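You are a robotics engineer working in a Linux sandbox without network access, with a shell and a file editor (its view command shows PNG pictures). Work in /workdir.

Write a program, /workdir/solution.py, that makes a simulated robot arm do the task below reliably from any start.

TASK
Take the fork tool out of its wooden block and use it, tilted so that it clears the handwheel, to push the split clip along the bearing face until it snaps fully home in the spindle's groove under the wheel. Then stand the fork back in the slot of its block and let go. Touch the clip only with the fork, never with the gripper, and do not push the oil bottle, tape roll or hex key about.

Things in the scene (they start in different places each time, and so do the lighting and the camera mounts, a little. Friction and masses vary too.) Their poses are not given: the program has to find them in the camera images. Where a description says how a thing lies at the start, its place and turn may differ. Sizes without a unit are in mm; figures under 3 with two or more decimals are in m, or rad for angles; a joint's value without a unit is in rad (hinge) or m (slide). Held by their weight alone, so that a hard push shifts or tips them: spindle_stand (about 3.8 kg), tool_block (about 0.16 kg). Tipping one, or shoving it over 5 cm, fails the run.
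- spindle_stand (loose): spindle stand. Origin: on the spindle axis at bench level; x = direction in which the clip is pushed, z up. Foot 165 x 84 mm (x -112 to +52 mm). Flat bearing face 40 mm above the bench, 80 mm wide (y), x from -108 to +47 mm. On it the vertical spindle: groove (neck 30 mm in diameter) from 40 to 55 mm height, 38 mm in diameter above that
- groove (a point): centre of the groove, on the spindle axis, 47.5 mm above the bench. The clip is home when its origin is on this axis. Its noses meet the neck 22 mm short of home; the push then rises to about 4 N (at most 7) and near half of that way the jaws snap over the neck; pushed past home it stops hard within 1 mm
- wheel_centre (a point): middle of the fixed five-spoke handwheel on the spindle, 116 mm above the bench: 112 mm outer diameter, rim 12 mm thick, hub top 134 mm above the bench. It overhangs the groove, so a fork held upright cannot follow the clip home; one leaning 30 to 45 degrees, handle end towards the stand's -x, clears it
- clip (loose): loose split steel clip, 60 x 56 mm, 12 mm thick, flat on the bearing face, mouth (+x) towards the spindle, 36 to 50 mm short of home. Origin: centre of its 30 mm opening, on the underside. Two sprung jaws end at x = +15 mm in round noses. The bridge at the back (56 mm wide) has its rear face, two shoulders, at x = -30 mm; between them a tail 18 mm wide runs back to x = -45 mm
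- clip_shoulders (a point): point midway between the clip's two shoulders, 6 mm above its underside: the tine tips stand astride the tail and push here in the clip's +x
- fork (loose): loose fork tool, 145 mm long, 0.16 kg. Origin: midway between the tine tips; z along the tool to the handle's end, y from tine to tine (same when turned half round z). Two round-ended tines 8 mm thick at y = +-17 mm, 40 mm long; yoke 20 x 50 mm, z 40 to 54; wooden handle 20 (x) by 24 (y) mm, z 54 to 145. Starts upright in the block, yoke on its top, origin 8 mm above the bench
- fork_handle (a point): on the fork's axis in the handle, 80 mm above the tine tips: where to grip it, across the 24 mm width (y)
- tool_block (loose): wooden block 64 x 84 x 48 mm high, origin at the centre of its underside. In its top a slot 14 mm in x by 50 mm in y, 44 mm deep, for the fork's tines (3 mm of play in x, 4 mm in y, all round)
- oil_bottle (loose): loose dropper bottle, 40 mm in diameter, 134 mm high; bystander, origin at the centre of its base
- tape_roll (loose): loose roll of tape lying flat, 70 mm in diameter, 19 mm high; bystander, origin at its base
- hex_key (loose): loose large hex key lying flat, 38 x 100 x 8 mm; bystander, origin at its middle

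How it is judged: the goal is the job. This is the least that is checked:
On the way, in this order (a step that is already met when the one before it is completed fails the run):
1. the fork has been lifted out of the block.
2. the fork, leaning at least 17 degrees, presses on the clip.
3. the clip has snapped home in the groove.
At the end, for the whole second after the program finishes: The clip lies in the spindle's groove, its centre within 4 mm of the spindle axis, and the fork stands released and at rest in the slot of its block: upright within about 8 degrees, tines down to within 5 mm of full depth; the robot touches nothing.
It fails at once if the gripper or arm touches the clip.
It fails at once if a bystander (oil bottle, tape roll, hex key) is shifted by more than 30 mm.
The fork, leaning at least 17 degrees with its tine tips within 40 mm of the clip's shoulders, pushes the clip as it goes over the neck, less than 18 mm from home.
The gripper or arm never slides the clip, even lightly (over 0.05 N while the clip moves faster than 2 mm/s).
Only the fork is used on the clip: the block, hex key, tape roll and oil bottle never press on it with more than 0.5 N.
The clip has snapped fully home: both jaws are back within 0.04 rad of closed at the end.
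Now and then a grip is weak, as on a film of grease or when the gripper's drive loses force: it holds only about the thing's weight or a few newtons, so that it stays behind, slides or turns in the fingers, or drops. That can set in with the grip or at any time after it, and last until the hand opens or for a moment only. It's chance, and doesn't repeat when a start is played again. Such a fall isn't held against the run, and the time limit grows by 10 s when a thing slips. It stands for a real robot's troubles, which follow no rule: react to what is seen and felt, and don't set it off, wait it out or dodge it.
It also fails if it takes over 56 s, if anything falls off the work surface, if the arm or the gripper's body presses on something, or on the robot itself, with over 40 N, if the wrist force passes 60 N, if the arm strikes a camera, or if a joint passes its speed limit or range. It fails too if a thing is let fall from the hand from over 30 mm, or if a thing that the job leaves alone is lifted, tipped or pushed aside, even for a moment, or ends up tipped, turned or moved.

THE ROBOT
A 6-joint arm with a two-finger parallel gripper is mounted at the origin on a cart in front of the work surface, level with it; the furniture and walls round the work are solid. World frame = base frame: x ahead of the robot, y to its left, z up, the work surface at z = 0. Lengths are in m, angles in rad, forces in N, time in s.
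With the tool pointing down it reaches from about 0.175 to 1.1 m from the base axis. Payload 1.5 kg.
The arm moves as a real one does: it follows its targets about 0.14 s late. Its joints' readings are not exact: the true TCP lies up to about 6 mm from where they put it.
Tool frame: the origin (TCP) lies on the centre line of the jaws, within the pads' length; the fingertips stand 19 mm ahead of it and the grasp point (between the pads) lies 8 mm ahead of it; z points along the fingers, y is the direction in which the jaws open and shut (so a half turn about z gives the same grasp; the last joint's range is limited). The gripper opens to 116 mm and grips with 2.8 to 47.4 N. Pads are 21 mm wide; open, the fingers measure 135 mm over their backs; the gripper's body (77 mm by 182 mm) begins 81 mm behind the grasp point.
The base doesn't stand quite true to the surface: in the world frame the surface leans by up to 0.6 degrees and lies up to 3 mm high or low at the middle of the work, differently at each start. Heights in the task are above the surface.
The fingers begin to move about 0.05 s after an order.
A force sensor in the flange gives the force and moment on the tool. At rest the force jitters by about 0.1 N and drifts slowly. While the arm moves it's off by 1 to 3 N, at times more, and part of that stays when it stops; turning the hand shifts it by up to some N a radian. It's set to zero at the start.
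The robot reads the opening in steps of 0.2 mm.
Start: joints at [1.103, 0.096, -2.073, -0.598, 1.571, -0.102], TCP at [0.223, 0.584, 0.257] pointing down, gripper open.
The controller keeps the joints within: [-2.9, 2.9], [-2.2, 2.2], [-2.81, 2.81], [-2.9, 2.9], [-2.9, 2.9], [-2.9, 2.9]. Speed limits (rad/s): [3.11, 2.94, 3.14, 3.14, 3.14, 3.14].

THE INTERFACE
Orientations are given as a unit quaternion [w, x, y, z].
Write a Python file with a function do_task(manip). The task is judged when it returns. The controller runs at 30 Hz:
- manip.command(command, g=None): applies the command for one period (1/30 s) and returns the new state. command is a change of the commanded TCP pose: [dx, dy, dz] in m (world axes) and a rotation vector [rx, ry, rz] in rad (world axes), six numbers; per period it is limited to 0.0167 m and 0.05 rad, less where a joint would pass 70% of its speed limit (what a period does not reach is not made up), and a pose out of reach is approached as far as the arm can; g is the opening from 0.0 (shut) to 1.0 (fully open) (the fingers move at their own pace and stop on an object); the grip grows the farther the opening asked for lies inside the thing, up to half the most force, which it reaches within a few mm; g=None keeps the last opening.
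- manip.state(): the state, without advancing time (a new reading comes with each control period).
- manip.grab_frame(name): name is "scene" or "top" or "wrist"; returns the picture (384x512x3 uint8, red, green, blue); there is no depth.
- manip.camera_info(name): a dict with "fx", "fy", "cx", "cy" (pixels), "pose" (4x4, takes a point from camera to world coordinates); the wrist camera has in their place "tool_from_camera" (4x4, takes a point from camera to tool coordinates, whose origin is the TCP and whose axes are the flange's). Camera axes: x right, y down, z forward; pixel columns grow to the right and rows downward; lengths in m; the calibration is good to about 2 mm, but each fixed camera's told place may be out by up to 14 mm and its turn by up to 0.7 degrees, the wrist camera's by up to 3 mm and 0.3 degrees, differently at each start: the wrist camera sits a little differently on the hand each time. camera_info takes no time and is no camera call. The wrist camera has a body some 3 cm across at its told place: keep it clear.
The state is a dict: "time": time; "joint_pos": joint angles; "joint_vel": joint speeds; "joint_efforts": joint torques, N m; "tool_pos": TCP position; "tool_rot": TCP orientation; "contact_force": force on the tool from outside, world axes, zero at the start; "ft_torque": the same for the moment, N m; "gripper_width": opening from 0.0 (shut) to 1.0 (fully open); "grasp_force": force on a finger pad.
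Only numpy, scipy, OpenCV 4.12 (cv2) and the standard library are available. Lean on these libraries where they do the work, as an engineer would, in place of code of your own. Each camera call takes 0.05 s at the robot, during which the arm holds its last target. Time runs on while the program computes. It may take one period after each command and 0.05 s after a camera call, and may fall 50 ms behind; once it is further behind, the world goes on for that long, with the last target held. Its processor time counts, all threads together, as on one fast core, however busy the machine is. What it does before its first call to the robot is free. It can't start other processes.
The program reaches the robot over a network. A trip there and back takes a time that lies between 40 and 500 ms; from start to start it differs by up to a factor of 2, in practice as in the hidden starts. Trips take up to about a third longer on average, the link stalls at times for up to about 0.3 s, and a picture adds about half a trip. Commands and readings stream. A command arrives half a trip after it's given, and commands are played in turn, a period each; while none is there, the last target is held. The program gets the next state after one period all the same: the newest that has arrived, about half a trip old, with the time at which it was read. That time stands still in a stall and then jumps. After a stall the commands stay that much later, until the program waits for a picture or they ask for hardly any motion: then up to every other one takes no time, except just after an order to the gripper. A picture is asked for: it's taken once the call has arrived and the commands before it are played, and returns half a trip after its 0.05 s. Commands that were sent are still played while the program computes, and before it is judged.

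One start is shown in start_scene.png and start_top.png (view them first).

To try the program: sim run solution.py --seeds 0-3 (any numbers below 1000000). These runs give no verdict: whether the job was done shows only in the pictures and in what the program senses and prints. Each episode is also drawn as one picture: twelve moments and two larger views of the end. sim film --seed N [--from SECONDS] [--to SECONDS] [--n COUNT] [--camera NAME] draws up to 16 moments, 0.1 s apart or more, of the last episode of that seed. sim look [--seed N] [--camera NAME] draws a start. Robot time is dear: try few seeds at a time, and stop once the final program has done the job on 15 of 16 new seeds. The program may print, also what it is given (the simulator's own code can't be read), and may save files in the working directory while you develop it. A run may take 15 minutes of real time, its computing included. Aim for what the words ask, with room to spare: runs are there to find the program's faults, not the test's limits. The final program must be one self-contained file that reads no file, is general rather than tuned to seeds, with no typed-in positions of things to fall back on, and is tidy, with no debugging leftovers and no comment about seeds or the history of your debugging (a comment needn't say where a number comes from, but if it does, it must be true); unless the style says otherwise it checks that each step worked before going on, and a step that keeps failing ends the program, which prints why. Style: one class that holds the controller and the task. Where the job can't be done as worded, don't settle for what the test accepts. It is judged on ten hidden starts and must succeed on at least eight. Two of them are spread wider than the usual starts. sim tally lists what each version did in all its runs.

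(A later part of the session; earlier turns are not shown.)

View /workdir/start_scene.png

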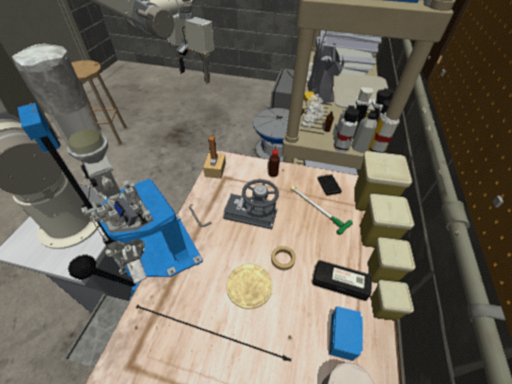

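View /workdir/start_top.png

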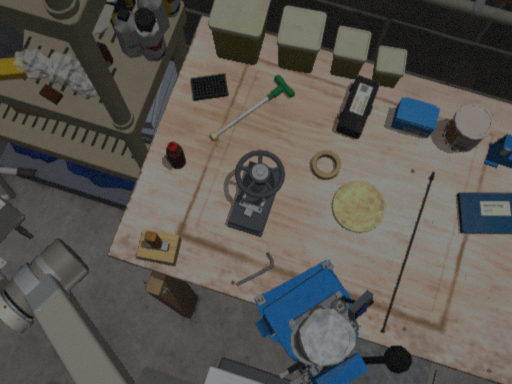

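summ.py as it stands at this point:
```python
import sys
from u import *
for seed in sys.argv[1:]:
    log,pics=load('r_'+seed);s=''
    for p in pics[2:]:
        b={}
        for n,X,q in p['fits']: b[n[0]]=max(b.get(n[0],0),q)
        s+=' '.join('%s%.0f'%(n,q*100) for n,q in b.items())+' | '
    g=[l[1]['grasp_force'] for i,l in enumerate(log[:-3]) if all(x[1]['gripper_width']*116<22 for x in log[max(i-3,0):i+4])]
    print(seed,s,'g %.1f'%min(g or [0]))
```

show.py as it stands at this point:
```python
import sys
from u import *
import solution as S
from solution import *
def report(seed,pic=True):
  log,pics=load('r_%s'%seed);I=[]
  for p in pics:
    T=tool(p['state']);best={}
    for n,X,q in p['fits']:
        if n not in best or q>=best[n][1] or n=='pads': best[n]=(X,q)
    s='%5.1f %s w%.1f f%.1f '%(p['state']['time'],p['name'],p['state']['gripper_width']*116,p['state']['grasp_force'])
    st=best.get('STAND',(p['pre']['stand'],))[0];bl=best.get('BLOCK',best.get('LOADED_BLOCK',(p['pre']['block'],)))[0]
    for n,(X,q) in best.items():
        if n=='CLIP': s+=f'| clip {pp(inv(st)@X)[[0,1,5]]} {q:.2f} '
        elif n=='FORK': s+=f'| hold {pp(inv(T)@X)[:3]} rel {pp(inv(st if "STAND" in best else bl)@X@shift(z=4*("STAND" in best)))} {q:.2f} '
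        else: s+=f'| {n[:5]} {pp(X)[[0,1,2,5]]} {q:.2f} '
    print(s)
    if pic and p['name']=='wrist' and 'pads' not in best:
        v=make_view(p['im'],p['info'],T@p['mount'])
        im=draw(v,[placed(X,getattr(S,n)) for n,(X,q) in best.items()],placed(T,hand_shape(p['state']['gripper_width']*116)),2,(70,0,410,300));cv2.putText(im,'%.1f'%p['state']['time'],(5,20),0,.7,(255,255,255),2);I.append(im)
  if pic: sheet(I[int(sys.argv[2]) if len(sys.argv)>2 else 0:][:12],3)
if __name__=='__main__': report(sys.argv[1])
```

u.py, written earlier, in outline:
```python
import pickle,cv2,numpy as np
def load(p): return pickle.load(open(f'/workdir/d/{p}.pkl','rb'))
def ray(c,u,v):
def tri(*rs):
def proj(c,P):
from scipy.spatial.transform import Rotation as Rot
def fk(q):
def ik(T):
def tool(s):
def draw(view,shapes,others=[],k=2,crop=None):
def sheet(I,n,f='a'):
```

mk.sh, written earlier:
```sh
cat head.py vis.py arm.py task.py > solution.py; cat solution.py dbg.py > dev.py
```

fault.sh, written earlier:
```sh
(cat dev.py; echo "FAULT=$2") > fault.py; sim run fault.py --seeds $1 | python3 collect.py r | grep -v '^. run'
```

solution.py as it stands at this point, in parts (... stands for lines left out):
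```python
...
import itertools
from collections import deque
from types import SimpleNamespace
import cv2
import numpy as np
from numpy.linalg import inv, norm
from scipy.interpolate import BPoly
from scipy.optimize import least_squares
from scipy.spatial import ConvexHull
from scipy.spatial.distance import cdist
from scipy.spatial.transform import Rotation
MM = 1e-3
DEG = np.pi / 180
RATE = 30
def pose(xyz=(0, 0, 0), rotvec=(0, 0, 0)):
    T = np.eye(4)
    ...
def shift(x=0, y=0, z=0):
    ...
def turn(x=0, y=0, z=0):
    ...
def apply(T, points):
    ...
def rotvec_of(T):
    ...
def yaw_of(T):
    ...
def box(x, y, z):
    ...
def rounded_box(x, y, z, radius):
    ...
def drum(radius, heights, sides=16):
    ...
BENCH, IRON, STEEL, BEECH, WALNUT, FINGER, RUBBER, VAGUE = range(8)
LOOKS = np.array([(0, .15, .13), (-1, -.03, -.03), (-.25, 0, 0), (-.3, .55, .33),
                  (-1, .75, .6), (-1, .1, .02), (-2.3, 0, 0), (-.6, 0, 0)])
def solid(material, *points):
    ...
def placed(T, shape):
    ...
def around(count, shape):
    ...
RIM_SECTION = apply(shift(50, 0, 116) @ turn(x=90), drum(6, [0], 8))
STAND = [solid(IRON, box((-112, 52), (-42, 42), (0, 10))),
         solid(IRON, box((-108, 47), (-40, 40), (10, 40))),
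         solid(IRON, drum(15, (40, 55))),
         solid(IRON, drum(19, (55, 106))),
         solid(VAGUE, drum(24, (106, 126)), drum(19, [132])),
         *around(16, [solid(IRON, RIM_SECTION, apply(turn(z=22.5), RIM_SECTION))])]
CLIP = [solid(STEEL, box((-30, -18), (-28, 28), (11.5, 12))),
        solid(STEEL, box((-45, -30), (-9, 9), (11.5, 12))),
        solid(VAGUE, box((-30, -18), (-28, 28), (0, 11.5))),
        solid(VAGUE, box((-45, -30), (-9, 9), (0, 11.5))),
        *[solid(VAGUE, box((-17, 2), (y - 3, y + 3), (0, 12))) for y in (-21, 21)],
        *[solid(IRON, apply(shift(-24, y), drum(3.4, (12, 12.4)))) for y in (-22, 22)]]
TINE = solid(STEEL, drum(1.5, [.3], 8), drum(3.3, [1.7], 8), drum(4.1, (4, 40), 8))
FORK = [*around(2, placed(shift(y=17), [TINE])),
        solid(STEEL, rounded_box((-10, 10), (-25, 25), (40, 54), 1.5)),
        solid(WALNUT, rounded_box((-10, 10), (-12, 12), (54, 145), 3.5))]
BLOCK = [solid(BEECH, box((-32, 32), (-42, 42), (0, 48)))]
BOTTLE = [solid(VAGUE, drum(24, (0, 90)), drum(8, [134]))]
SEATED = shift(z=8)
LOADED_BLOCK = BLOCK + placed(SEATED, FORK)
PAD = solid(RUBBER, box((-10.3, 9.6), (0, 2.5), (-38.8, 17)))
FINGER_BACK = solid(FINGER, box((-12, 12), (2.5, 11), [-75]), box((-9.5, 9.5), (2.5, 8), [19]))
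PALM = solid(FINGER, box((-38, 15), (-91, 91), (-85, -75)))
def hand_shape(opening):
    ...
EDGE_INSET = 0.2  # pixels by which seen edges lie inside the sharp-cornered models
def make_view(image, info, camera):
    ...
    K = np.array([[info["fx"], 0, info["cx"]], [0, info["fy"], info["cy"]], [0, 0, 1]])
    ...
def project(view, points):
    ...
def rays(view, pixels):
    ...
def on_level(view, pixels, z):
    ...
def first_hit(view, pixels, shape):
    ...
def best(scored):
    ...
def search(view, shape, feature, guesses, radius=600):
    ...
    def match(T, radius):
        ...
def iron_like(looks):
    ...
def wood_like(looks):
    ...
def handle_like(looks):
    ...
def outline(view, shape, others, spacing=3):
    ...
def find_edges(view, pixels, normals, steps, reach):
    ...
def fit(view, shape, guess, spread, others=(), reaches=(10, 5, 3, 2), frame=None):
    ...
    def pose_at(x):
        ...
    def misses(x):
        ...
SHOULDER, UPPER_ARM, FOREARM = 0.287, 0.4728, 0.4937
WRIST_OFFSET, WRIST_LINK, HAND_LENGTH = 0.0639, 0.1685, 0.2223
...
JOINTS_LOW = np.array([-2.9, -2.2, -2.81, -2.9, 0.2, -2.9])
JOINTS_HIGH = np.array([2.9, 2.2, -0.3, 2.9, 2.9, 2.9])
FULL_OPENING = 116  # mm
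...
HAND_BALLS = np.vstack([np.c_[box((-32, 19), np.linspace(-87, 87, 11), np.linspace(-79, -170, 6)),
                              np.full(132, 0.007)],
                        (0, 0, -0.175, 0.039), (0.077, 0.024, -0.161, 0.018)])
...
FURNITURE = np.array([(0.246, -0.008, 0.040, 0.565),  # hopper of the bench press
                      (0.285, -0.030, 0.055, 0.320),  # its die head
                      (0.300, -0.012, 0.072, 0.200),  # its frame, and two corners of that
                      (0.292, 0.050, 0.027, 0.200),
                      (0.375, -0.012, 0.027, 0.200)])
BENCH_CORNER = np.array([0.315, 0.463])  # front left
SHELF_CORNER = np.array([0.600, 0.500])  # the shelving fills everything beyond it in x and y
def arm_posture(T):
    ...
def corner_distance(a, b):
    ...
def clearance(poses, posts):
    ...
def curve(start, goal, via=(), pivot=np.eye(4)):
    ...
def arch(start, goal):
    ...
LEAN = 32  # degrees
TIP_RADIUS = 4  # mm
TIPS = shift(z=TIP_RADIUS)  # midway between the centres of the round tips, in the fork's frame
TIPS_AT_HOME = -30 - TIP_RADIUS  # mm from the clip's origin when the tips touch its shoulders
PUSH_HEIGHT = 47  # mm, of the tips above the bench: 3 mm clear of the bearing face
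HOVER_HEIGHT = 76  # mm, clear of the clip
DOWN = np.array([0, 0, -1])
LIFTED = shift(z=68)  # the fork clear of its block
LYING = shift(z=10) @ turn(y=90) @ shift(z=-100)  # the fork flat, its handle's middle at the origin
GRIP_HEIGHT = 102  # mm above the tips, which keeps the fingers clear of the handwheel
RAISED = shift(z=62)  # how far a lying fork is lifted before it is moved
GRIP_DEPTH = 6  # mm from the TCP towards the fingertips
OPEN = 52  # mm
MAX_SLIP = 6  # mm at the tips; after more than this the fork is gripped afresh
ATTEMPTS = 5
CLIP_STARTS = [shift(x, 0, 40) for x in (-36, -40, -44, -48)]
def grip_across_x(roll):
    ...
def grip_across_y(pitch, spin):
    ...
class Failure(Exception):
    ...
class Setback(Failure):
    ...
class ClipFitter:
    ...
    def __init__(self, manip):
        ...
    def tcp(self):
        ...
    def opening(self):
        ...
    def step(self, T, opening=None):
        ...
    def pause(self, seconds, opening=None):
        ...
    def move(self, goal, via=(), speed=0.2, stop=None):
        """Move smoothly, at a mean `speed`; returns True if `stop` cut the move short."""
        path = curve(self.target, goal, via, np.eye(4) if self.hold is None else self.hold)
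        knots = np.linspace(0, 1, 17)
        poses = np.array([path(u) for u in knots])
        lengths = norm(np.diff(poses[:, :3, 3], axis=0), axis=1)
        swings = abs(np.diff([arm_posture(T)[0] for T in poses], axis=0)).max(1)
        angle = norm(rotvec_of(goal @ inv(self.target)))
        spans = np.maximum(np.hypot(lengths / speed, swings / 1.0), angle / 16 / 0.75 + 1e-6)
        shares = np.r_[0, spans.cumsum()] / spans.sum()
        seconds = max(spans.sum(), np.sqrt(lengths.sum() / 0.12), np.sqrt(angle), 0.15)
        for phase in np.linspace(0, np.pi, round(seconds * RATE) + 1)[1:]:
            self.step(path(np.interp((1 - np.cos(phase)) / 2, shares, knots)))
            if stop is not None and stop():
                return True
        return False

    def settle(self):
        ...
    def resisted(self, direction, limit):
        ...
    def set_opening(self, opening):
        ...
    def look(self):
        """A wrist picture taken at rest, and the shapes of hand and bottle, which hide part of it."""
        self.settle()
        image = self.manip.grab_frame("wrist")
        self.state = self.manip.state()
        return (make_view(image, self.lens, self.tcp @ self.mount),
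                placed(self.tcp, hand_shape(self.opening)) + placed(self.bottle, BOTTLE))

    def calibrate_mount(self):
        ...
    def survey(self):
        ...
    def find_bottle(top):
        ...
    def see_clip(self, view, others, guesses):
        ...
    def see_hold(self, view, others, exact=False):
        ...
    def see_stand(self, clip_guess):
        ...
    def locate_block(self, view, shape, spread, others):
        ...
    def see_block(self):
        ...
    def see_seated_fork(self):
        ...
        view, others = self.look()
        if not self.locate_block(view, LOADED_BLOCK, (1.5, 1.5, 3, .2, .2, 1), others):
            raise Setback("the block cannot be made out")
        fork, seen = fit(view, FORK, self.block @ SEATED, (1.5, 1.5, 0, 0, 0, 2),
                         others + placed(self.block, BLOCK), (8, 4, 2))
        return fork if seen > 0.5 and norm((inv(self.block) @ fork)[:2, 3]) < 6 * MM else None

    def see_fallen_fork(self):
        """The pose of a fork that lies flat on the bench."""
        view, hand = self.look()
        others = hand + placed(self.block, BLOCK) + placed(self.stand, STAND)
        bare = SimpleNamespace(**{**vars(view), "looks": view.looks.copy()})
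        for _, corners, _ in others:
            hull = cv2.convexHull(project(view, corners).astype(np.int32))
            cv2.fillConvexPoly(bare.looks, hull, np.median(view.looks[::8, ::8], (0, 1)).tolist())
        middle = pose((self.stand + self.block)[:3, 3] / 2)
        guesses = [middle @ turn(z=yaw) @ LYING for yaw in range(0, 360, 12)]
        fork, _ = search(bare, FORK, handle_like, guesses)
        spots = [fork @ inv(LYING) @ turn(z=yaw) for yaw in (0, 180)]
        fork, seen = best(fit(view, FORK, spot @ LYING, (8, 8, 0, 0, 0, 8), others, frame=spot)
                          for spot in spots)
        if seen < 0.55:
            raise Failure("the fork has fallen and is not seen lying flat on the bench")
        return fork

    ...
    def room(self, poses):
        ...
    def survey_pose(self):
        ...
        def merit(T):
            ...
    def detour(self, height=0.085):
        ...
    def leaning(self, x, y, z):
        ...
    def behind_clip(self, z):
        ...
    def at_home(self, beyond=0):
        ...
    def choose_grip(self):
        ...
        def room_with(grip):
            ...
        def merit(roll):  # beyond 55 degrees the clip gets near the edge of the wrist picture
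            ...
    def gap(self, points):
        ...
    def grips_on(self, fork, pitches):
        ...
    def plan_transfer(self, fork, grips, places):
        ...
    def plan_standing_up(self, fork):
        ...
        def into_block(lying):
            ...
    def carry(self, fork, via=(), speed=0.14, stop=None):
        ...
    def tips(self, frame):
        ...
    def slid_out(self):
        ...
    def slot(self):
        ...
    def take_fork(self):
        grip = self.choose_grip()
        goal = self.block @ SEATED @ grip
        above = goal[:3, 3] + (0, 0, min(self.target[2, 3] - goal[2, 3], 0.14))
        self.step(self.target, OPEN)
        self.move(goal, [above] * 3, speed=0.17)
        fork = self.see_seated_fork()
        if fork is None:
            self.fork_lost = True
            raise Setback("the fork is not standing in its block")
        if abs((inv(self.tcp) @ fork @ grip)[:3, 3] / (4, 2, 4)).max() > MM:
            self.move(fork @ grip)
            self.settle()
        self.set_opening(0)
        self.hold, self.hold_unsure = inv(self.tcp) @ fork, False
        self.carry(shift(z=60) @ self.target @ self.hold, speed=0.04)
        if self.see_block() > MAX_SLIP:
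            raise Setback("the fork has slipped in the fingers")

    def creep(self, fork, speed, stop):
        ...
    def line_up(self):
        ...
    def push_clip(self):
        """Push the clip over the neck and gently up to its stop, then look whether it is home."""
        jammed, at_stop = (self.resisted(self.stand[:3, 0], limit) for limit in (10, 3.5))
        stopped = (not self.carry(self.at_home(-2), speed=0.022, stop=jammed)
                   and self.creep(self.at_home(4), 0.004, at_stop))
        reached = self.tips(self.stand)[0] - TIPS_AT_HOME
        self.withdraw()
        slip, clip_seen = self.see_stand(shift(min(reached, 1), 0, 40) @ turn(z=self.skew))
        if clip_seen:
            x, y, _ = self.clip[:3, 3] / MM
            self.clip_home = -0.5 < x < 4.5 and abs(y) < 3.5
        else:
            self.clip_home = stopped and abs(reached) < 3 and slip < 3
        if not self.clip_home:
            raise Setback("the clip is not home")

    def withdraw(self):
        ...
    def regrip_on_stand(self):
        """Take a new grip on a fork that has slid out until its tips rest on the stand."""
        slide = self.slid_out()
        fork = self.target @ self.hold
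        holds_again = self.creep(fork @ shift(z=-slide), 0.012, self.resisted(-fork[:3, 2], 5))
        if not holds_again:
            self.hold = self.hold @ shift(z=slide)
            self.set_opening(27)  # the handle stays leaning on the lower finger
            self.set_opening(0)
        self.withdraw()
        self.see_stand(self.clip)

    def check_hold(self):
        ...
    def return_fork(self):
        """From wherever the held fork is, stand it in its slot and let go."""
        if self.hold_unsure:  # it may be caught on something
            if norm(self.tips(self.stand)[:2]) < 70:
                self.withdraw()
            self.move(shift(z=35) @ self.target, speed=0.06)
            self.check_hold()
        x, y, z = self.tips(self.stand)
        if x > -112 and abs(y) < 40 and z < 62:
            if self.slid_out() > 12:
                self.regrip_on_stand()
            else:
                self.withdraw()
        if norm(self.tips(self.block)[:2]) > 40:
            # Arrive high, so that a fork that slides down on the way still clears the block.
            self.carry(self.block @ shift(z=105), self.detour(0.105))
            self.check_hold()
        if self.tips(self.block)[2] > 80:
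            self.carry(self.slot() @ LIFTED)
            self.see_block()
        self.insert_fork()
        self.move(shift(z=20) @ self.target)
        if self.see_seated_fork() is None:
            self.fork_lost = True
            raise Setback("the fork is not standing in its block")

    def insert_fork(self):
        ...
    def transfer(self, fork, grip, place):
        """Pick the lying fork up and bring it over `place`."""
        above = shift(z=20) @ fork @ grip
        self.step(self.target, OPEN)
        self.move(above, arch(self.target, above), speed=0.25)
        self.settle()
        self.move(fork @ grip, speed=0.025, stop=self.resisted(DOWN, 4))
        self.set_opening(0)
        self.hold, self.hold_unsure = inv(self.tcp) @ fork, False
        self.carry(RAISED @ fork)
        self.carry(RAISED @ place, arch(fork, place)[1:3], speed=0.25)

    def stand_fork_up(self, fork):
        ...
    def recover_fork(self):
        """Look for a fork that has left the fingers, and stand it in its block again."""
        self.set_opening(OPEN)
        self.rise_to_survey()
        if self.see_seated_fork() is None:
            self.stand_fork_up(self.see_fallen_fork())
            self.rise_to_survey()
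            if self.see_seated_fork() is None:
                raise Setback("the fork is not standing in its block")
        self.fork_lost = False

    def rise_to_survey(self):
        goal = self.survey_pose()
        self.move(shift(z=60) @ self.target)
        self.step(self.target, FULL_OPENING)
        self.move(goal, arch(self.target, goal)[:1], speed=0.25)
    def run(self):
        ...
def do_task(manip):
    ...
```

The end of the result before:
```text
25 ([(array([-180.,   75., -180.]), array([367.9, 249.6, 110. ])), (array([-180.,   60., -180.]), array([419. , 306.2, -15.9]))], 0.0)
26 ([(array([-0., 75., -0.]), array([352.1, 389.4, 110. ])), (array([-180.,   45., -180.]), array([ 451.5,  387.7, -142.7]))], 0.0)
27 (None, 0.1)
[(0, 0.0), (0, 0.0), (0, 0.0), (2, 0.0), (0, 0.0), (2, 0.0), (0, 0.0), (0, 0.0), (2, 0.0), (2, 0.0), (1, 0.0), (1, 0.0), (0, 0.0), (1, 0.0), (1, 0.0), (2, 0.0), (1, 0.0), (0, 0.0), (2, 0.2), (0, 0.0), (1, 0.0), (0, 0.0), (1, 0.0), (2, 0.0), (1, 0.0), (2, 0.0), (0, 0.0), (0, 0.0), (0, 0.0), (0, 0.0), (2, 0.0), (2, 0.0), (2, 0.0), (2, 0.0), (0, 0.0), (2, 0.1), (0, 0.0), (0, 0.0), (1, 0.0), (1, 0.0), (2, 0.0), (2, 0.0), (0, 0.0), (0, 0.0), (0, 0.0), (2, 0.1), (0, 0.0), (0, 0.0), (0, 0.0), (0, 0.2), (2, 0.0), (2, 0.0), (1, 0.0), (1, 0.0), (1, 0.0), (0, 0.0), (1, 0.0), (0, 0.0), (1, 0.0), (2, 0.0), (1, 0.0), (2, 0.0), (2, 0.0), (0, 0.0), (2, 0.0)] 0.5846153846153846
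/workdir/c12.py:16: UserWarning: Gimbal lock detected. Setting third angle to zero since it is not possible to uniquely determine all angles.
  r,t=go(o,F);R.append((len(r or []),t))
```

```bash
cd /workdir; python3 -m pyflakes solution.py 2>/dev/null; sh fault.sh 26,28 "('line_up',0.7,0.7,34)"; sh fault.sh 29 "('return_fork',1.0,0.7,34)"; sh fault.sh 30 "('see_stand',0.0,0.35,25)";  sh fault.sh 24 "('push_clip',0.3,99,24)"; for s in 26 28 29 30 24; do python3 summ.py $s; done
```

```text
seed 26: stopped at 56.00 s: out of time (56.0 s, 0.87 s of it while the program computed)
  peaks (forces smoothed over 0.04 s; joint_speed as a share of its limit): {'wrist_N': 5.97, 'joint_speed': 0.49}
  printed:
    skew 0 tilt 40 room pick 50 push 63
    At 9.8 s: the fork has left the fingers.
    skew 0 tilt 40 room pick 50 push 63
seed 28: stopped at 56.00 s: out of time (56.0 s, 1.69 s of it while the program computed)
  peaks (forces smoothed over 0.04 s; joint_speed as a share of its limit): {'wrist_N': 6.27, 'joint_speed': 0.48}
  printed:
    skew 0 tilt 40 room pick 36 push 46
    At 10.6 s: the fork cannot be made out in the fingers.
    At 10.8 s: the fork has left the fingers.
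    skew 0 tilt 40 room pick 35 push 46
seed 26 drawn, picture: /workdir/pics/film_43_26.png
seed 28 drawn, picture: /workdir/pics/film_43_28.png
seed 29: ran (23.52 s, 0.79 s of it while the program computed)
  peaks (forces smoothed over 0.04 s; joint_speed as a share of its limit): {'wrist_N': 5.65, 'joint_speed': 0.26}
  printed:
    skew 0 tilt 40 room pick 110 push 73
    At 18.7 s: the fork cannot be made out in the fingers.
    At 19.3 s: the fork has left the fingers.
    Done: the clip is home and the fork stands in its block.
seed 29 drawn, picture: /workdir/pics/film_44_29.png
seed 30: ran (43.58 s, 1.53 s of it while the program computed)
  peaks (forces smoothed over 0.04 s; joint_speed as a share of its limit): {'wrist_N': 9.85, 'joint_speed': 0.26}
  printed:
    skew 0 tilt 40 room pick 104 push 72
    At 10.4 s: the fork has slipped in the fingers.
    skew 0 tilt 40 room pick 104 push 71
    Done: the clip is home and the fork stands in its block.
seed 30 drawn, picture: /workdir/pics/film_45_30.png
seed 24: ran (27.47 s, 1.88 s of it while the program computed)
  peaks (forces smoothed over 0.04 s; joint_speed as a share of its limit): {'wrist_N': 7.42, 'joint_speed': 0.26}
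  printed:
    skew 0 tilt 28 room pick 18 push 21
    At 20.0 s: the fork cannot be made out in the fingers.
    At 21.6 s: the fork cannot be made out in the fingers.
    At 23.0 s: the fork cannot be made out in the fingers.
    At 24.5 s: the fork cannot be made out in the fingers.
    At 25.9 s: the fork cannot be made out in the fingers.
    Stopped: 5 attempts went wrong.
seed 24 drawn, picture: /workdir/pics/film_46_24.png
26 S97 L99 C93 | L98 F96 | F99 B100 | L54 F14 | F94 | F90 B95 | F89 B100 | L94 F98 | L97 F95 | F100 B100 | F89 S70 C88 |  g 0.0
28 S95 L96 C93 | L98 F97 | F100 B100 | F12 | L49 B94 F1 | F94 | F96 B100 | F98 B100 | L97 F100 | L97 F97 | F100 B99 | F99 S70 C86 | F98 S67 C73 |  g 0.0
29 S96 L88 C89 | L95 F94 | F99 B88 | F96 S87 C86 | F98 S85 C69 | F16 | L64 F99 |  g 0.0
30 S98 L99 C100 | L97 F96 | F99 B100 | F87 S77 C76 | F89 S78 C87 | F100 | F99 B100 | F96 B100 | L98 F98 | L97 F95 | F99 B100 | F95 S76 C82 | F95 S75 C66 | F100 | F100 B100 | F94 B100 | L99 F97 |  g 23.3
24 S93 L95 C89 | L97 F95 | F96 B100 | F81 S78 C97 | F42 | F24 | F22 | F25 | F24 |  g 23.6
```

```bash
cd /workdir; python3 show.py 26 | cut -c1-150; python3 show.py 28 | cut -c1-150; python3 show.py 30 | cut -c1-150; python3 show.py 29 | cut -c1-150; python3 -c "
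from u import *
sheet([load('r_%d'%s)[1][i]['im'][:,:,::-1] for s,i in ((24,6),(24,7),(24,9),(30,5),(30,6),(29,-1))],3)"
```

View /workdir/pics/a.png

View /workdir/pics/film_43_28.png

```text
  0.1 wrist w115.9 f0.0 | pads [-0.   0.  -0.1  0. ] 0.96 
  0.3 top w115.9 f0.0 | STAND [605.4 224.2  -0.    4.2] 0.96 | LOADE [424.  393.8  -0.   -6.7] 0.96 
  3.3 wrist w115.9 f0.0 | STAND [625.  218.8   2.8   4.2] 0.97 | LOADE [441.2 388.9  -1.2  -7.4] 0.99 | clip [-37.2   1.2  -3.9] 0.93 
  5.5 wrist w52.0 f0.0 | LOADE [441.6 390.7   1.7  -7.4] 0.98 | hold [65.2  0.1 81.5] rel [-0.  -0.2  8.   0.   0.  -0.2] 0.96 
  8.0 wrist w19.8 f23.7 | hold [65.4  0.1 80.9] rel [ 0.2  0.6 67.6  0.4 -0.  -0.2] 0.99 | BLOCK [441.6 390.4   1.7  -7.4] 1.00 
 13.5 wrist w115.9 f0.0 | LOADE [442.3 389.4   2.5  -7.4] 0.54 | hold [ 97.7 -50.5 317.1] rel [ 1.7 -0.2  8.   0.   0.   0.1] 0.14 
 13.9 wrist w115.9 f0.0 | hold [ 29.3 -34.1 326.9] rel [  26.8  -66.6   10.3   -5.4   89.6 -139.3] 0.94 
 34.3 wrist w23.8 f23.7 | hold [58.1 -0.6 81. ] rel [ 3.4 -1.7 71.2 -0.2  0.4  0. ] 0.90 | BLOCK [441.3 390.8   2.1  -7.5] 0.95 
 37.5 wrist w23.8 f23.7 | hold [59.1 -0.3 79.9] rel [-1.6  0.5  8.6  0.2  1.  -0. ] 0.89 | BLOCK [441.4 390.8   1.7  -7.4] 1.00 
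 41.5 wrist w115.9 f0.0 | LOADE [441.7 389.4   0.6  -7.7] 0.94 | hold [ 98.3 -52.4 319.7] rel [-0.3  0.   8.   0.   0.  -0.8] 0.98 
 43.7 wrist w52.0 f0.0 | LOADE [441.5 390.4   1.3  -7.8] 0.97 | hold [65.9 -0.6 83.7] rel [-0.2 -0.3  8.   0.   0.   0.1] 0.95 
 46.2 wrist w19.8 f23.6 | hold [66.3 -0.5 83.2] rel [ 0.2  0.4 67.1  0.9  0.2 -0.3] 1.00 | BLOCK [441.9 390.2   1.5  -7.3] 1.00 
 48.8 wrist w19.8 f23.6 | hold [66.2 -0.5 83.7] rel [-77.    3.7  76.9   0.2 -31.8  -0.5] 0.89 | STAND [625.4 219.4   2.4   4.6] 0.70 | clip [-37.2   
  0.1 wrist w115.9 f0.0 | pads [-0.   0.  -0.1  0. ] 0.97 
  0.3 top w115.9 f0.0 | STAND [692.3 185.7  -0.  -18.3] 0.96 | LOADE [498.8 307.3   0.   14.1] 0.91 
  3.9 wrist w115.9 f0.0 | STAND [698.8 166.4   8.6 -19.3] 0.95 | LOADE [507.3 289.8   7.4  14.6] 0.96 | clip [-47.7  -1.7   5.3] 0.93 
  6.2 wrist w52.0 f0.0 | LOADE [506.3 290.3   7.3  14.6] 0.98 | hold [66.2 -1.3 84.6] rel [-0.1 -0.4  8.   0.   0.  -0.6] 0.97 
  8.8 wrist w19.8 f23.6 | hold [66.4 -1.  84.5] rel [ 0.9  0.3 66.9  1.1  0.5 -0.3] 1.00 | BLOCK [505.7 290.4   7.3  14.7] 1.00 
 10.6 wrist w7.0 f0.0 | hold [51.6 -0.7 40.5] rel [ 73.  -97.1 109.6  -3.1 -31.9 -33.6] 0.12 
 14.2 wrist w115.9 f0.0 | LOADE [508.6 292.1   7.3  14.8] 0.49 | BLOCK [508.7 292.3   7.4  14.7] 0.94 | hold [102.2 -53.9 321.1] rel [ 0.5  0.4  8.  -
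 14.9 wrist w115.9 f0.0 | hold [ 44.1 -45.3 330.2] rel [  -4.7  -58.4   11.1  -64.7   89.1 -155.6] 0.94 
 34.5 wrist w23.8 f23.7 | hold [58.4 -0.2 78.3] rel [  0.7   1.9  72.8  -0.    1.5 179.8] 0.96 | BLOCK [509.1 291.3   7.1  14.9] 1.00 
 37.3 wrist w23.8 f23.7 | hold [58.4 -0.3 78.5] rel [  -0.1   -0.     8.3    0.     0.2 -179.8] 0.98 | BLOCK [509.1 291.5   6.7  14.7] 1.00 
 41.2 wrist w115.9 f0.0 | LOADE [509.5 291.9   6.6  14.9] 0.97 | hold [100.6 -56.2 323.7] rel [ 0.2 -0.1  8.   0.   0.   0.2] 1.00 
 43.5 wrist w52.0 f0.0 | LOADE [508.3 292.8   7.4  15. ] 0.97 | hold [65.8 -1.  83.6] rel [-0.  -0.4  8.   0.   0.  -0.5] 0.97 
 46.0 wrist w19.8 f23.7 | hold [65.7 -0.3 83.1] rel [ 1.1  0.3 67.6  0.5 -0.1 -0.3] 1.00 | BLOCK [508.2 292.9   7.4  14.9] 0.99 
 47.9 wrist w19.8 f23.7 | hold [65.4 -0.4 84.4] rel [-86.9  -5.8  75.6  -0.5 -31.6   0.2] 0.99 | STAND [698.4 166.7   8.9 -19. ] 0.70 | clip [-47.8  -
 55.3 wrist w19.8 f23.7 | hold [65.6 -0.3 84.1] rel [-75.6   0.3  75.2  -0.1 -32.   -0.4] 0.98 | STAND [698.1 166.5   9.  -18.4] 0.67 | clip [ 2.5 -0.
  0.2 wrist w115.9 f0.0 | pads [-0.   0.  -0.1  0. ] 0.96 
  0.4 top w115.9 f0.0 | STAND [571.3 243.5  -0.    0.8] 0.95 | LOADE [353.3 335.3  -0.    7.6] 0.97 
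  3.4 wrist w115.9 f0.0 | STAND [591.1 251.4   3.4   0. ] 0.98 | LOADE [371.6 345.8   1.2   6.6] 0.99 | clip [-37.2   2.3  -5. ] 1.00 
  5.8 wrist w52.0 f0.0 | LOADE [371.6 346.7   0.9   6.6] 0.97 | hold [66.3  0.2 84.1] rel [-0.1 -0.3  8.   0.   0.  -0.6] 0.96 
  8.4 wrist w19.8 f23.7 | hold [66.5 -0.  83.1] rel [ 0.4  0.5 67.9  0.5  0.  -0.6] 0.99 | BLOCK [371.5 346.8   1.1   6.7] 1.00 
 10.4 wrist w20.0 f23.4 | hold [ 83.7  -2.9 104.7] rel [-64.5   5.8  51.6   0.2 -30.8  -1. ] 0.87 | STAND [591.  251.4   3.3   0.8] 0.77 | clip [-49.2
 13.6 wrist w19.8 f23.6 | hold [ 82.9  -0.9 104.9] rel [-74.3   4.5  76.6  -0.7 -32.6  -0.1] 0.89 | STAND [590.9 252.2   3.7   0.9] 0.78 | clip [-19.8
 16.0 wrist w19.8 f23.6 | hold [ 82.9  -0.8 104.4] rel [  1.7  -0.4 105.4  -0.7  -0.7   0. ] 1.00 
 17.1 wrist w19.8 f23.6 | hold [ 83.   -0.9 104.4] rel [ 2.  -0.3 68.3 -0.6 -0.7  0. ] 0.99 | BLOCK [371.6 347.    1.2   6.7] 1.00 
 20.0 wrist w19.8 f23.6 | hold [ 83.3  -0.7 104.2] rel [ 0.1  0.8  7.8  0.2 -0.1 -0.1] 0.96 | BLOCK [371.6 347.    1.2   6.7] 1.00 
 21.7 wrist w52.0 f0.0 | LOADE [371.6 346.6   0.4   6.5] 0.98 | hold [ 96.5  -0.9 119.4] rel [ 0.   0.6  8.   0.   0.  -0.6] 0.98 
 23.0 wrist w52.0 f0.0 | LOADE [371.5 346.4   0.5   6.5] 0.97 | hold [65.6 -0.5 84. ] rel [ 0.   0.5  8.  -0.   0.  -0.6] 0.95 
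 25.6 wrist w19.8 f23.7 | hold [66.8 -0.2 81.8] rel [ 0.3  2.3 68.2  1.1 -0.  -0.4] 0.99 | BLOCK [371.4 346.5   0.7   6.5] 1.00 
 27.6 wrist w19.8 f23.7 | hold [66.3 -0.3 83.2] rel [-59.6   2.   75.7  -0.2 -32.1  -0.2] 0.95 | STAND [590.9 251.6   3.4   1.1] 0.76 | clip [-19.8   
 33.9 wrist w19.8 f23.7 | hold [66.6 -0.4 82.9] rel [-75.9  -1.5  74.6   0.  -32.    0.1] 0.95 | STAND [590.9 252.1   3.7   1. ] 0.75 | clip [ 2.8 -0.
 36.1 wrist w19.8 f23.7 | hold [66.8 -0.5 82.4] rel [ -0.6  -0.4 104.3   0.2   0.1   0.1] 1.00 
 37.4 wrist w19.8 f23.7 | hold [66.9 -0.4 82.1] rel [-0.3  0.  67.3  0.2  0.1  0.1] 1.00 | BLOCK [371.5 346.8   0.9   6.6] 1.00 
 40.4 wrist w19.8 f23.7 | hold [67.2 -0.2 81.7] rel [ 0.5  0.6  8.1  0.3 -0.2  0. ] 0.94 | BLOCK [371.5 346.6   0.9   6.6] 1.00 
 42.1 wrist w52.0 f0.0 | LOADE [371.4 346.7   0.9   6.6] 0.99 | hold [79.7  0.1 96.6] rel [ 0.1  0.1  8.   0.   0.  -0.4] 0.97 
  0.1 wrist w115.9 f0.0 | pads [-0.   0.  -0.2  0. ] 0.95 
  0.2 top w115.9 f0.0 | STAND [527.5 144.1  -0.   -9.8] 0.96 | LOADE [365.6 263.9  -0.    6.3] 0.93 
  3.4 wrist w115.9 f0.0 | STAND [537.9 142.    5.5 -11. ] 0.96 | LOADE [375.5 264.6   4.6   5.8] 0.88 | clip [-46.4  -2.2  -1. ] 0.89 
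  5.5 wrist w52.0 f0.0 | LOADE [374.9 265.7   3.5   5.5] 0.95 | hold [67.1 -1.  84.9] rel [-0.  -0.2  8.   0.   0.  -0.3] 0.94 
  7.9 wrist w19.8 f23.7 | hold [67.2 -0.8 84.8] rel [ 0.7 -0.3 66.9  0.4  0.1 -0.4] 0.99 | BLOCK [373.9 265.7   3.8   6. ] 0.88 
  9.6 wrist w19.8 f23.7 | hold [67.2 -0.9 85.2] rel [-85.1  -1.4  76.7   0.  -31.7  -0.3] 0.96 | STAND [537.4 142.6   5.2 -10.5] 0.87 | clip [-46.7  -
 16.8 wrist w19.8 f23.7 | hold [67.1 -0.8 85.5] rel [-75.4  -0.6  75.4  -0.2 -32.    0.1] 0.98 | STAND [537.3 142.6   5.2 -10.3] 0.85 | clip [ 2.1 -0.
 18.7 wrist w34.0 f0.0 | hold [81.  -1.2 16.1] rel [ -1.1  55.  148.   31.9   0.3   0.6] 0.16 
 22.1 wrist w115.9 f0.0 | LOADE [374.3 266.4   5.1   5.5] 0.64 | hold [ 75.1 -41.5 319.7] rel [0.1 3.3 8.  0.  0.  0.3] 0.99
```

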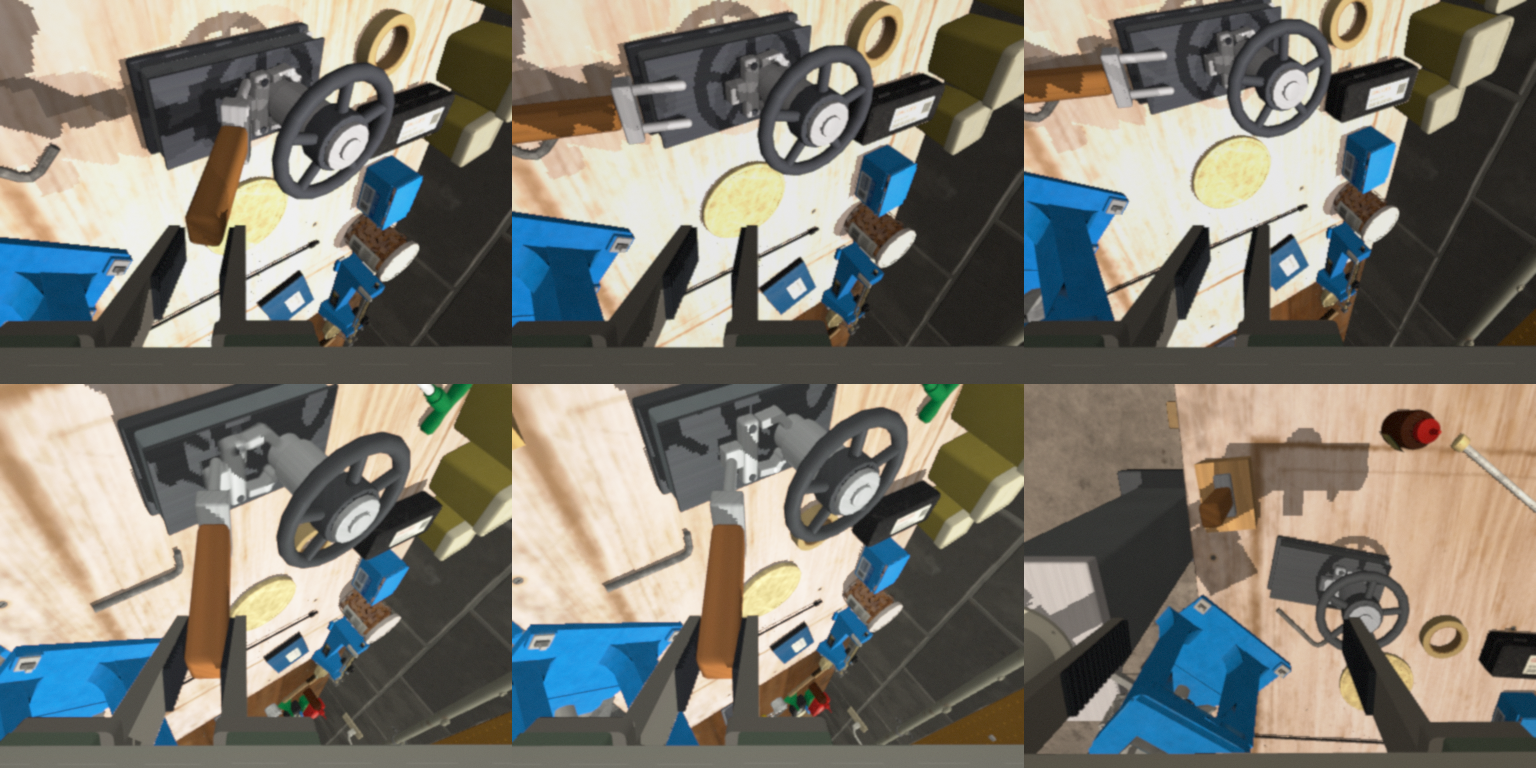

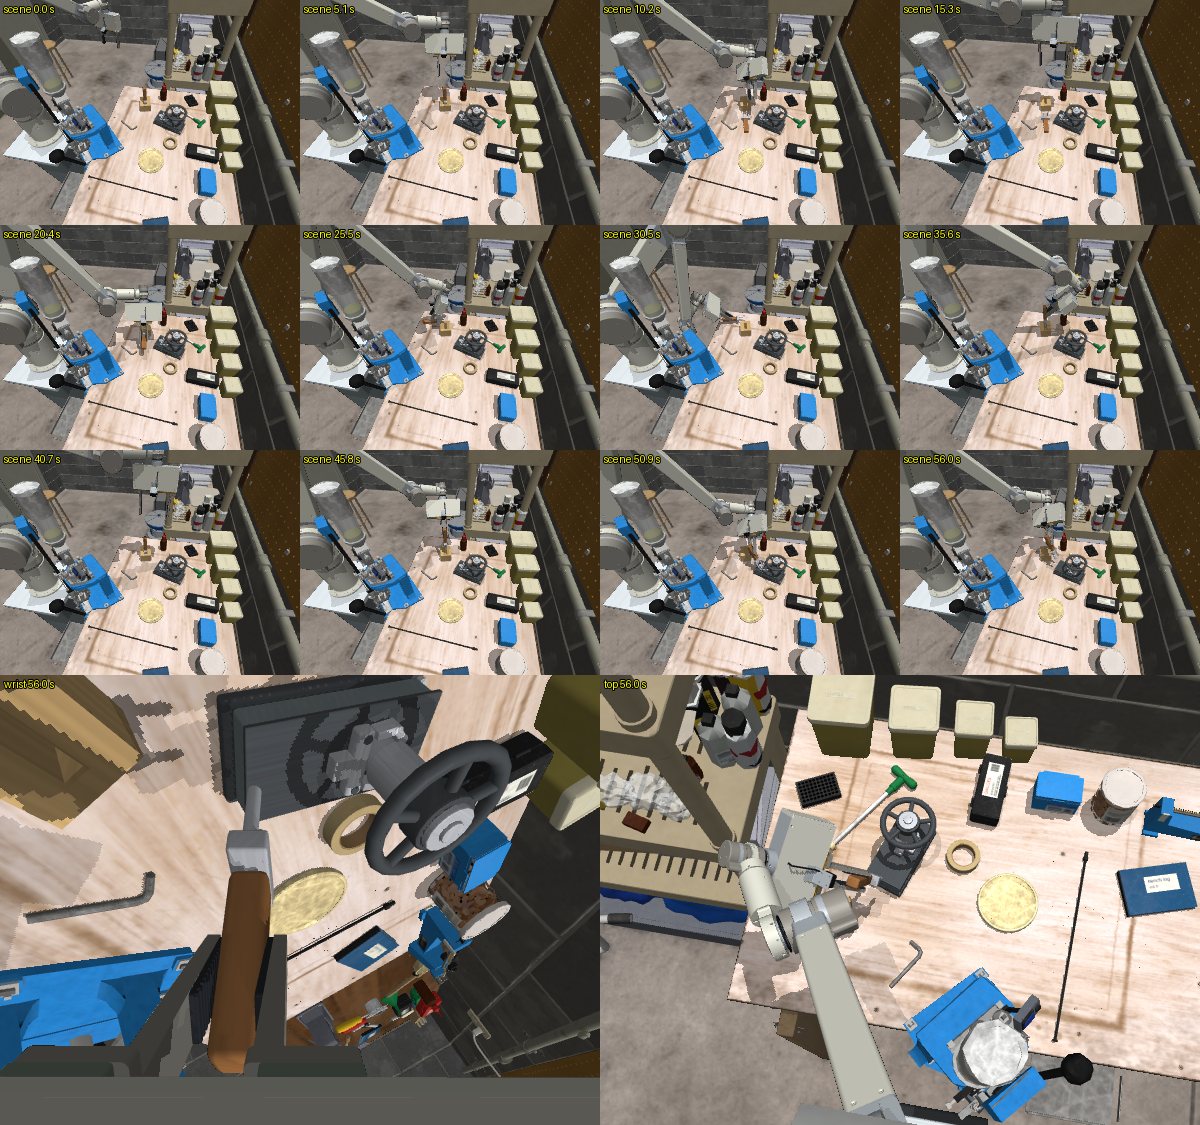

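```bash
cd /workdir; python3 - <<'E'
s=open('task.py').read()
s=s.replace('''        self.withdraw()
        slip, clip_seen''','''        # Only a short way back at first: a loose fork stays behind, and must not leave the fingers.
        self.carry(shift(z=11) @ self.at_home(reached - 19), speed=0.04)
        slip, clip_seen''').replace("self.slid_out() > 12","self.slid_out() > 8")
s=s.replace("swings / 1.0), angle / 16 / 0.75","swings / 1.15), angle / 16 / 0.85")
s=s.replace('''            self.rise_to_survey()
            if self.see_seated_fork() is None:
                raise Setback("the fork is not standing in its block")
        self.fork_lost = False

    def rise_to_survey(self):
        goal = self.survey_pose()
        self.move(shift(z=60) @ self.target)
        self.step(self.target, FULL_OPENING)
        self.move(goal, arch(self.target, goal)[:1], speed=0.25)
''','''            self.move(shift(z=100) @ self.target)
            if self.clip_home:  # otherwise taking the fork again checks how it stands
                self.rise_to_survey()
                self.require_seated_fork()
        self.fork_lost = False

    def rise_to_survey(self):
        goal = self.survey_pose()
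        self.move(goal, arch(self.target, goal)[:2], speed=0.25)
        self.set_opening(FULL_OPENING)
''')
s=s.replace('''        fork = self.see_seated_fork()
        if fork is None:
            self.fork_lost = True
            raise Setback("the fork is not standing in its block")
''','''        fork = self.require_seated_fork()
''').replace('''        if self.see_seated_fork() is None:
            self.fork_lost = True
            raise Setback("the fork is not standing in its block")
''','''        self.require_seated_fork()
''').replace('''    def see_fallen_fork''','''    def require_seated_fork(self):
        fork = self.see_seated_fork()
        if fork is None:
            self.fork_lost = True
            raise Setback("the fork is not standing in its block")
        return fork

    def see_fallen_fork''')
s=s.replace('''        self.step(self.target, OPEN)
        self.move(goal, [above] * 3, speed=0.17)
''','''        self.step(self.target, OPEN)
        if norm(rotvec_of(goal @ inv(self.target))) > 65 * DEG:  # turn before nearing the handle
            self.move(shift(z=90) @ goal, [above + (0, 0, 0.05)])
            above = self.target[:3, 3]
        self.move(goal, [above] * 3, speed=0.17)
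''')
s=s.replace("        self.settle()\n        self.move(fork @ grip, speed=0.025,","        self.settle()\n        self.move(fork @ grip, speed=0.03,")
open('task.py','w').write(s)
E
sh mk.sh; cat > c13.py <<'E'
from u import *
from solution import *
import glob
R=[]
for f in sorted(glob.glob('d/r_*.pkl')):
  for p in load(f[2:-4])[1]:
    C=[(X,q) for n,X,q in p['fits'] if n=='CLIP']
    if not C: continue
    S=best((X,q) for n,X,q in p['fits'] if n=='STAND')[0];T=tool(p['state']);v=make_view(p['im'],p['info'],T@p['mount']);ot=placed(T,hand_shape(116*p['state']['gripper_width']))+placed(S,STAND)
    F=[(X,q) for n,X,q in p['fits'] if n=='FORK']
    if F: ot+=placed(best(F)[0],FORK)
    A=[fit(v,CLIP,S@shift(x,0,40),(3,2,0,0,0,3),ot,(5,3,2)) for x in range(-54,3,4)]+[best(C)];K,q=best(A);W,w=best(a for a in A if norm((a[0]-K)[:3,3])>.004)
    n=lambda K:len(outline(v,placed(K,CLIP),ot)[0]);R.append((q,w,n(K),n(W)))
    if w>.45 or q<.65: print(f,p['state']['time'],pp(inv(S)@K)[[0,1,5]],round(q,2),n(K),pp(inv(S)@W)[[0,1,5]],round(w,2),n(W))
print(np.percentile(R,[0,10,50,90,100],axis=0))
E
python3 c13.py
```

```text
d/r_0.pkl 3.4167 [-36.5   2.5   1.9] 0.89 47 [-27.3  -1.6   3.6] 0.49 43
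d/r_1.pkl 3.2 [-45.   -0.1  -1.3] 1.0 38 [-9.1  0.7 -0.8] 0.55 23
d/r_1.pkl 12.4667 [-44.1   0.2  -2. ] 0.95 37 [-12.    0.7   1.2] 0.5 49
d/r_10.pkl 3.1667 [-40.9  -2.    4.2] 0.98 41 [-10.1   0.4  -1.6] 0.55 26
d/r_103.pkl 31.525 [2.3 0.1 0.1] 0.81 29 [-13.    6.7  -4.8] 0.46 26
d/r_106.pkl 3.8417 [-34.6  -0.8  -2.8] 0.84 32 [ 5.5 -1.8  0.9] 0.47 17
d/r_107.pkl 3.575 [-42.2  -2.8   5.2] 0.97 34 [-28.7   2.1  -1.4] 0.53 32
d/r_126.pkl 18.7417 [ 1.6  0.4 -3. ] 0.63 35 [-12.8   4.7  -0.8] 0.36 47
d/r_135.pkl 3.5917 [-46.3  -1.4  -0.9] 0.97 36 [-20.9   0.2  -1.3] 0.58 33
d/r_135.pkl 19.9333 [ 2.8 -0.2 -0.5] 0.64 50 [-10.7   0.   -3.5] 0.37 51
d/r_138.pkl 3.6667 [-37.4   1.1  -3.7] 0.95 40 [-1.4 -0.8 -1.8] 0.46 28
d/r_138.pkl 12.175 [-35.9  -0.1  -4.2] 0.84 45 [-31.8   2.3  -1.1] 0.51 48
d/r_20.pkl 3.8 [-42.9  -2.2   5.7] 0.9 48 [-12.2   1.5   0.6] 0.52 26
d/r_22.pkl 18.9 [-42.2   3.4   3.8] 0.89 46 [-54.9  -0.1   1.1] 0.5 24
d/r_23.pkl 3.525 [-39.3   2.6  -3.9] 0.96 55 [-3.1 -1.4  1.7] 0.46 36
d/r_23.pkl 18.4083 [ 1.8  0.3 -2. ] 0.84 51 [-12.1  -1.    4. ] 0.46 50
d/r_24.pkl 3.6167 [-40.2   1.4  -3.4] 0.89 38 [-22.3  -2.9   2.5] 0.57 23
d/r_24.pkl 11.425 [-40.8   0.4  -6.5] 0.97 30 [-29.7  -2.5   1.5] 0.58 47
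d/r_25.pkl 3.675 [-48.2  -1.9   3.4] 0.83 47 [-15.9   0.6   1.2] 0.45 24
d/r_26.pkl 3.2667 [-37.2   1.2  -3.9] 0.93 40 [-22.4  -3.2   1.1] 0.56 38
d/r_27.pkl 3.1833 [-35.3   2.1  -3.7] 0.89 38 [-22.9  -2.3   2.4] 0.47 37
d/r_28.pkl 3.9333 [-47.7  -1.7   5.2] 0.93 41 [-57.7   0.3   5.9] 0.49 43
d/r_28.pkl 55.2667 [ 2.4 -0.1 -1.6] 0.76 51 [-53.6   1.5   0.3] 0.49 49
d/r_29.pkl 3.3833 [-46.5  -2.2  -1. ] 0.91 44 [-15.1  -3.    2.4] 0.47 31
d/r_3.pkl 3.9667 [-46.7   0.2  -4.3] 0.95 56 [-34.   -3.8   2.8] 0.48 47
d/r_3.pkl 10.95 [-47.4   0.2  -5.2] 1.0 29 [-39.7   2.8  -1.6] 0.48 50
d/r_30.pkl 3.4417 [-37.3   2.3  -5. ] 1.0 45 [-25.6  -2.    5.2] 0.55 41
d/r_30.pkl 10.3583 [-50.3   2.1  -3.4] 0.76 21 [-23.6   3.6  -1.2] 0.71 48
d/r_30.pkl 13.6 [-19.9   0.7  -1.9] 0.87 44 [-44.7   0.4  -0.9] 0.54 24
d/r_6.pkl 3.7333 [-33.9   1.1  -2.2] 0.9 39 [-23.6  -4.1   0.7] 0.6 40
d/r_6.pkl 11.9 [-34.8   0.   -3.1] 1.0 32 [-28.8   0.7  -2. ] 0.49 44
d/r_6.pkl 21.95 [ 1.3 -1.4 -1.9] 0.71 50 [-17.7  -2.3  -6.7] 0.46 52
d/r_8.pkl 12.475 [-36.1  -1.5  -1.6] 0.88 43 [-32.2  -2.5  -4.3] 0.5 49
d/r_9.pkl 3.4167 [-38.7   1.8   4. ] 0.9 40 [-1.8  2.1 -2.1] 0.45 31
d/r_9.pkl 11.275 [-38.9   1.3   3.5] 0.94 34 [-33.6   0.7   3.4] 0.51 51
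[[ 0.6286  0.26   21.     17.    ]
 [ 0.7092  0.3255 31.6    25.6   ]
 [ 0.8824  0.4468 44.     43.    ]
 [ 0.9805  0.5484 52.     51.    ]
 [ 1.      0.7083 56.     52.    ]]
```

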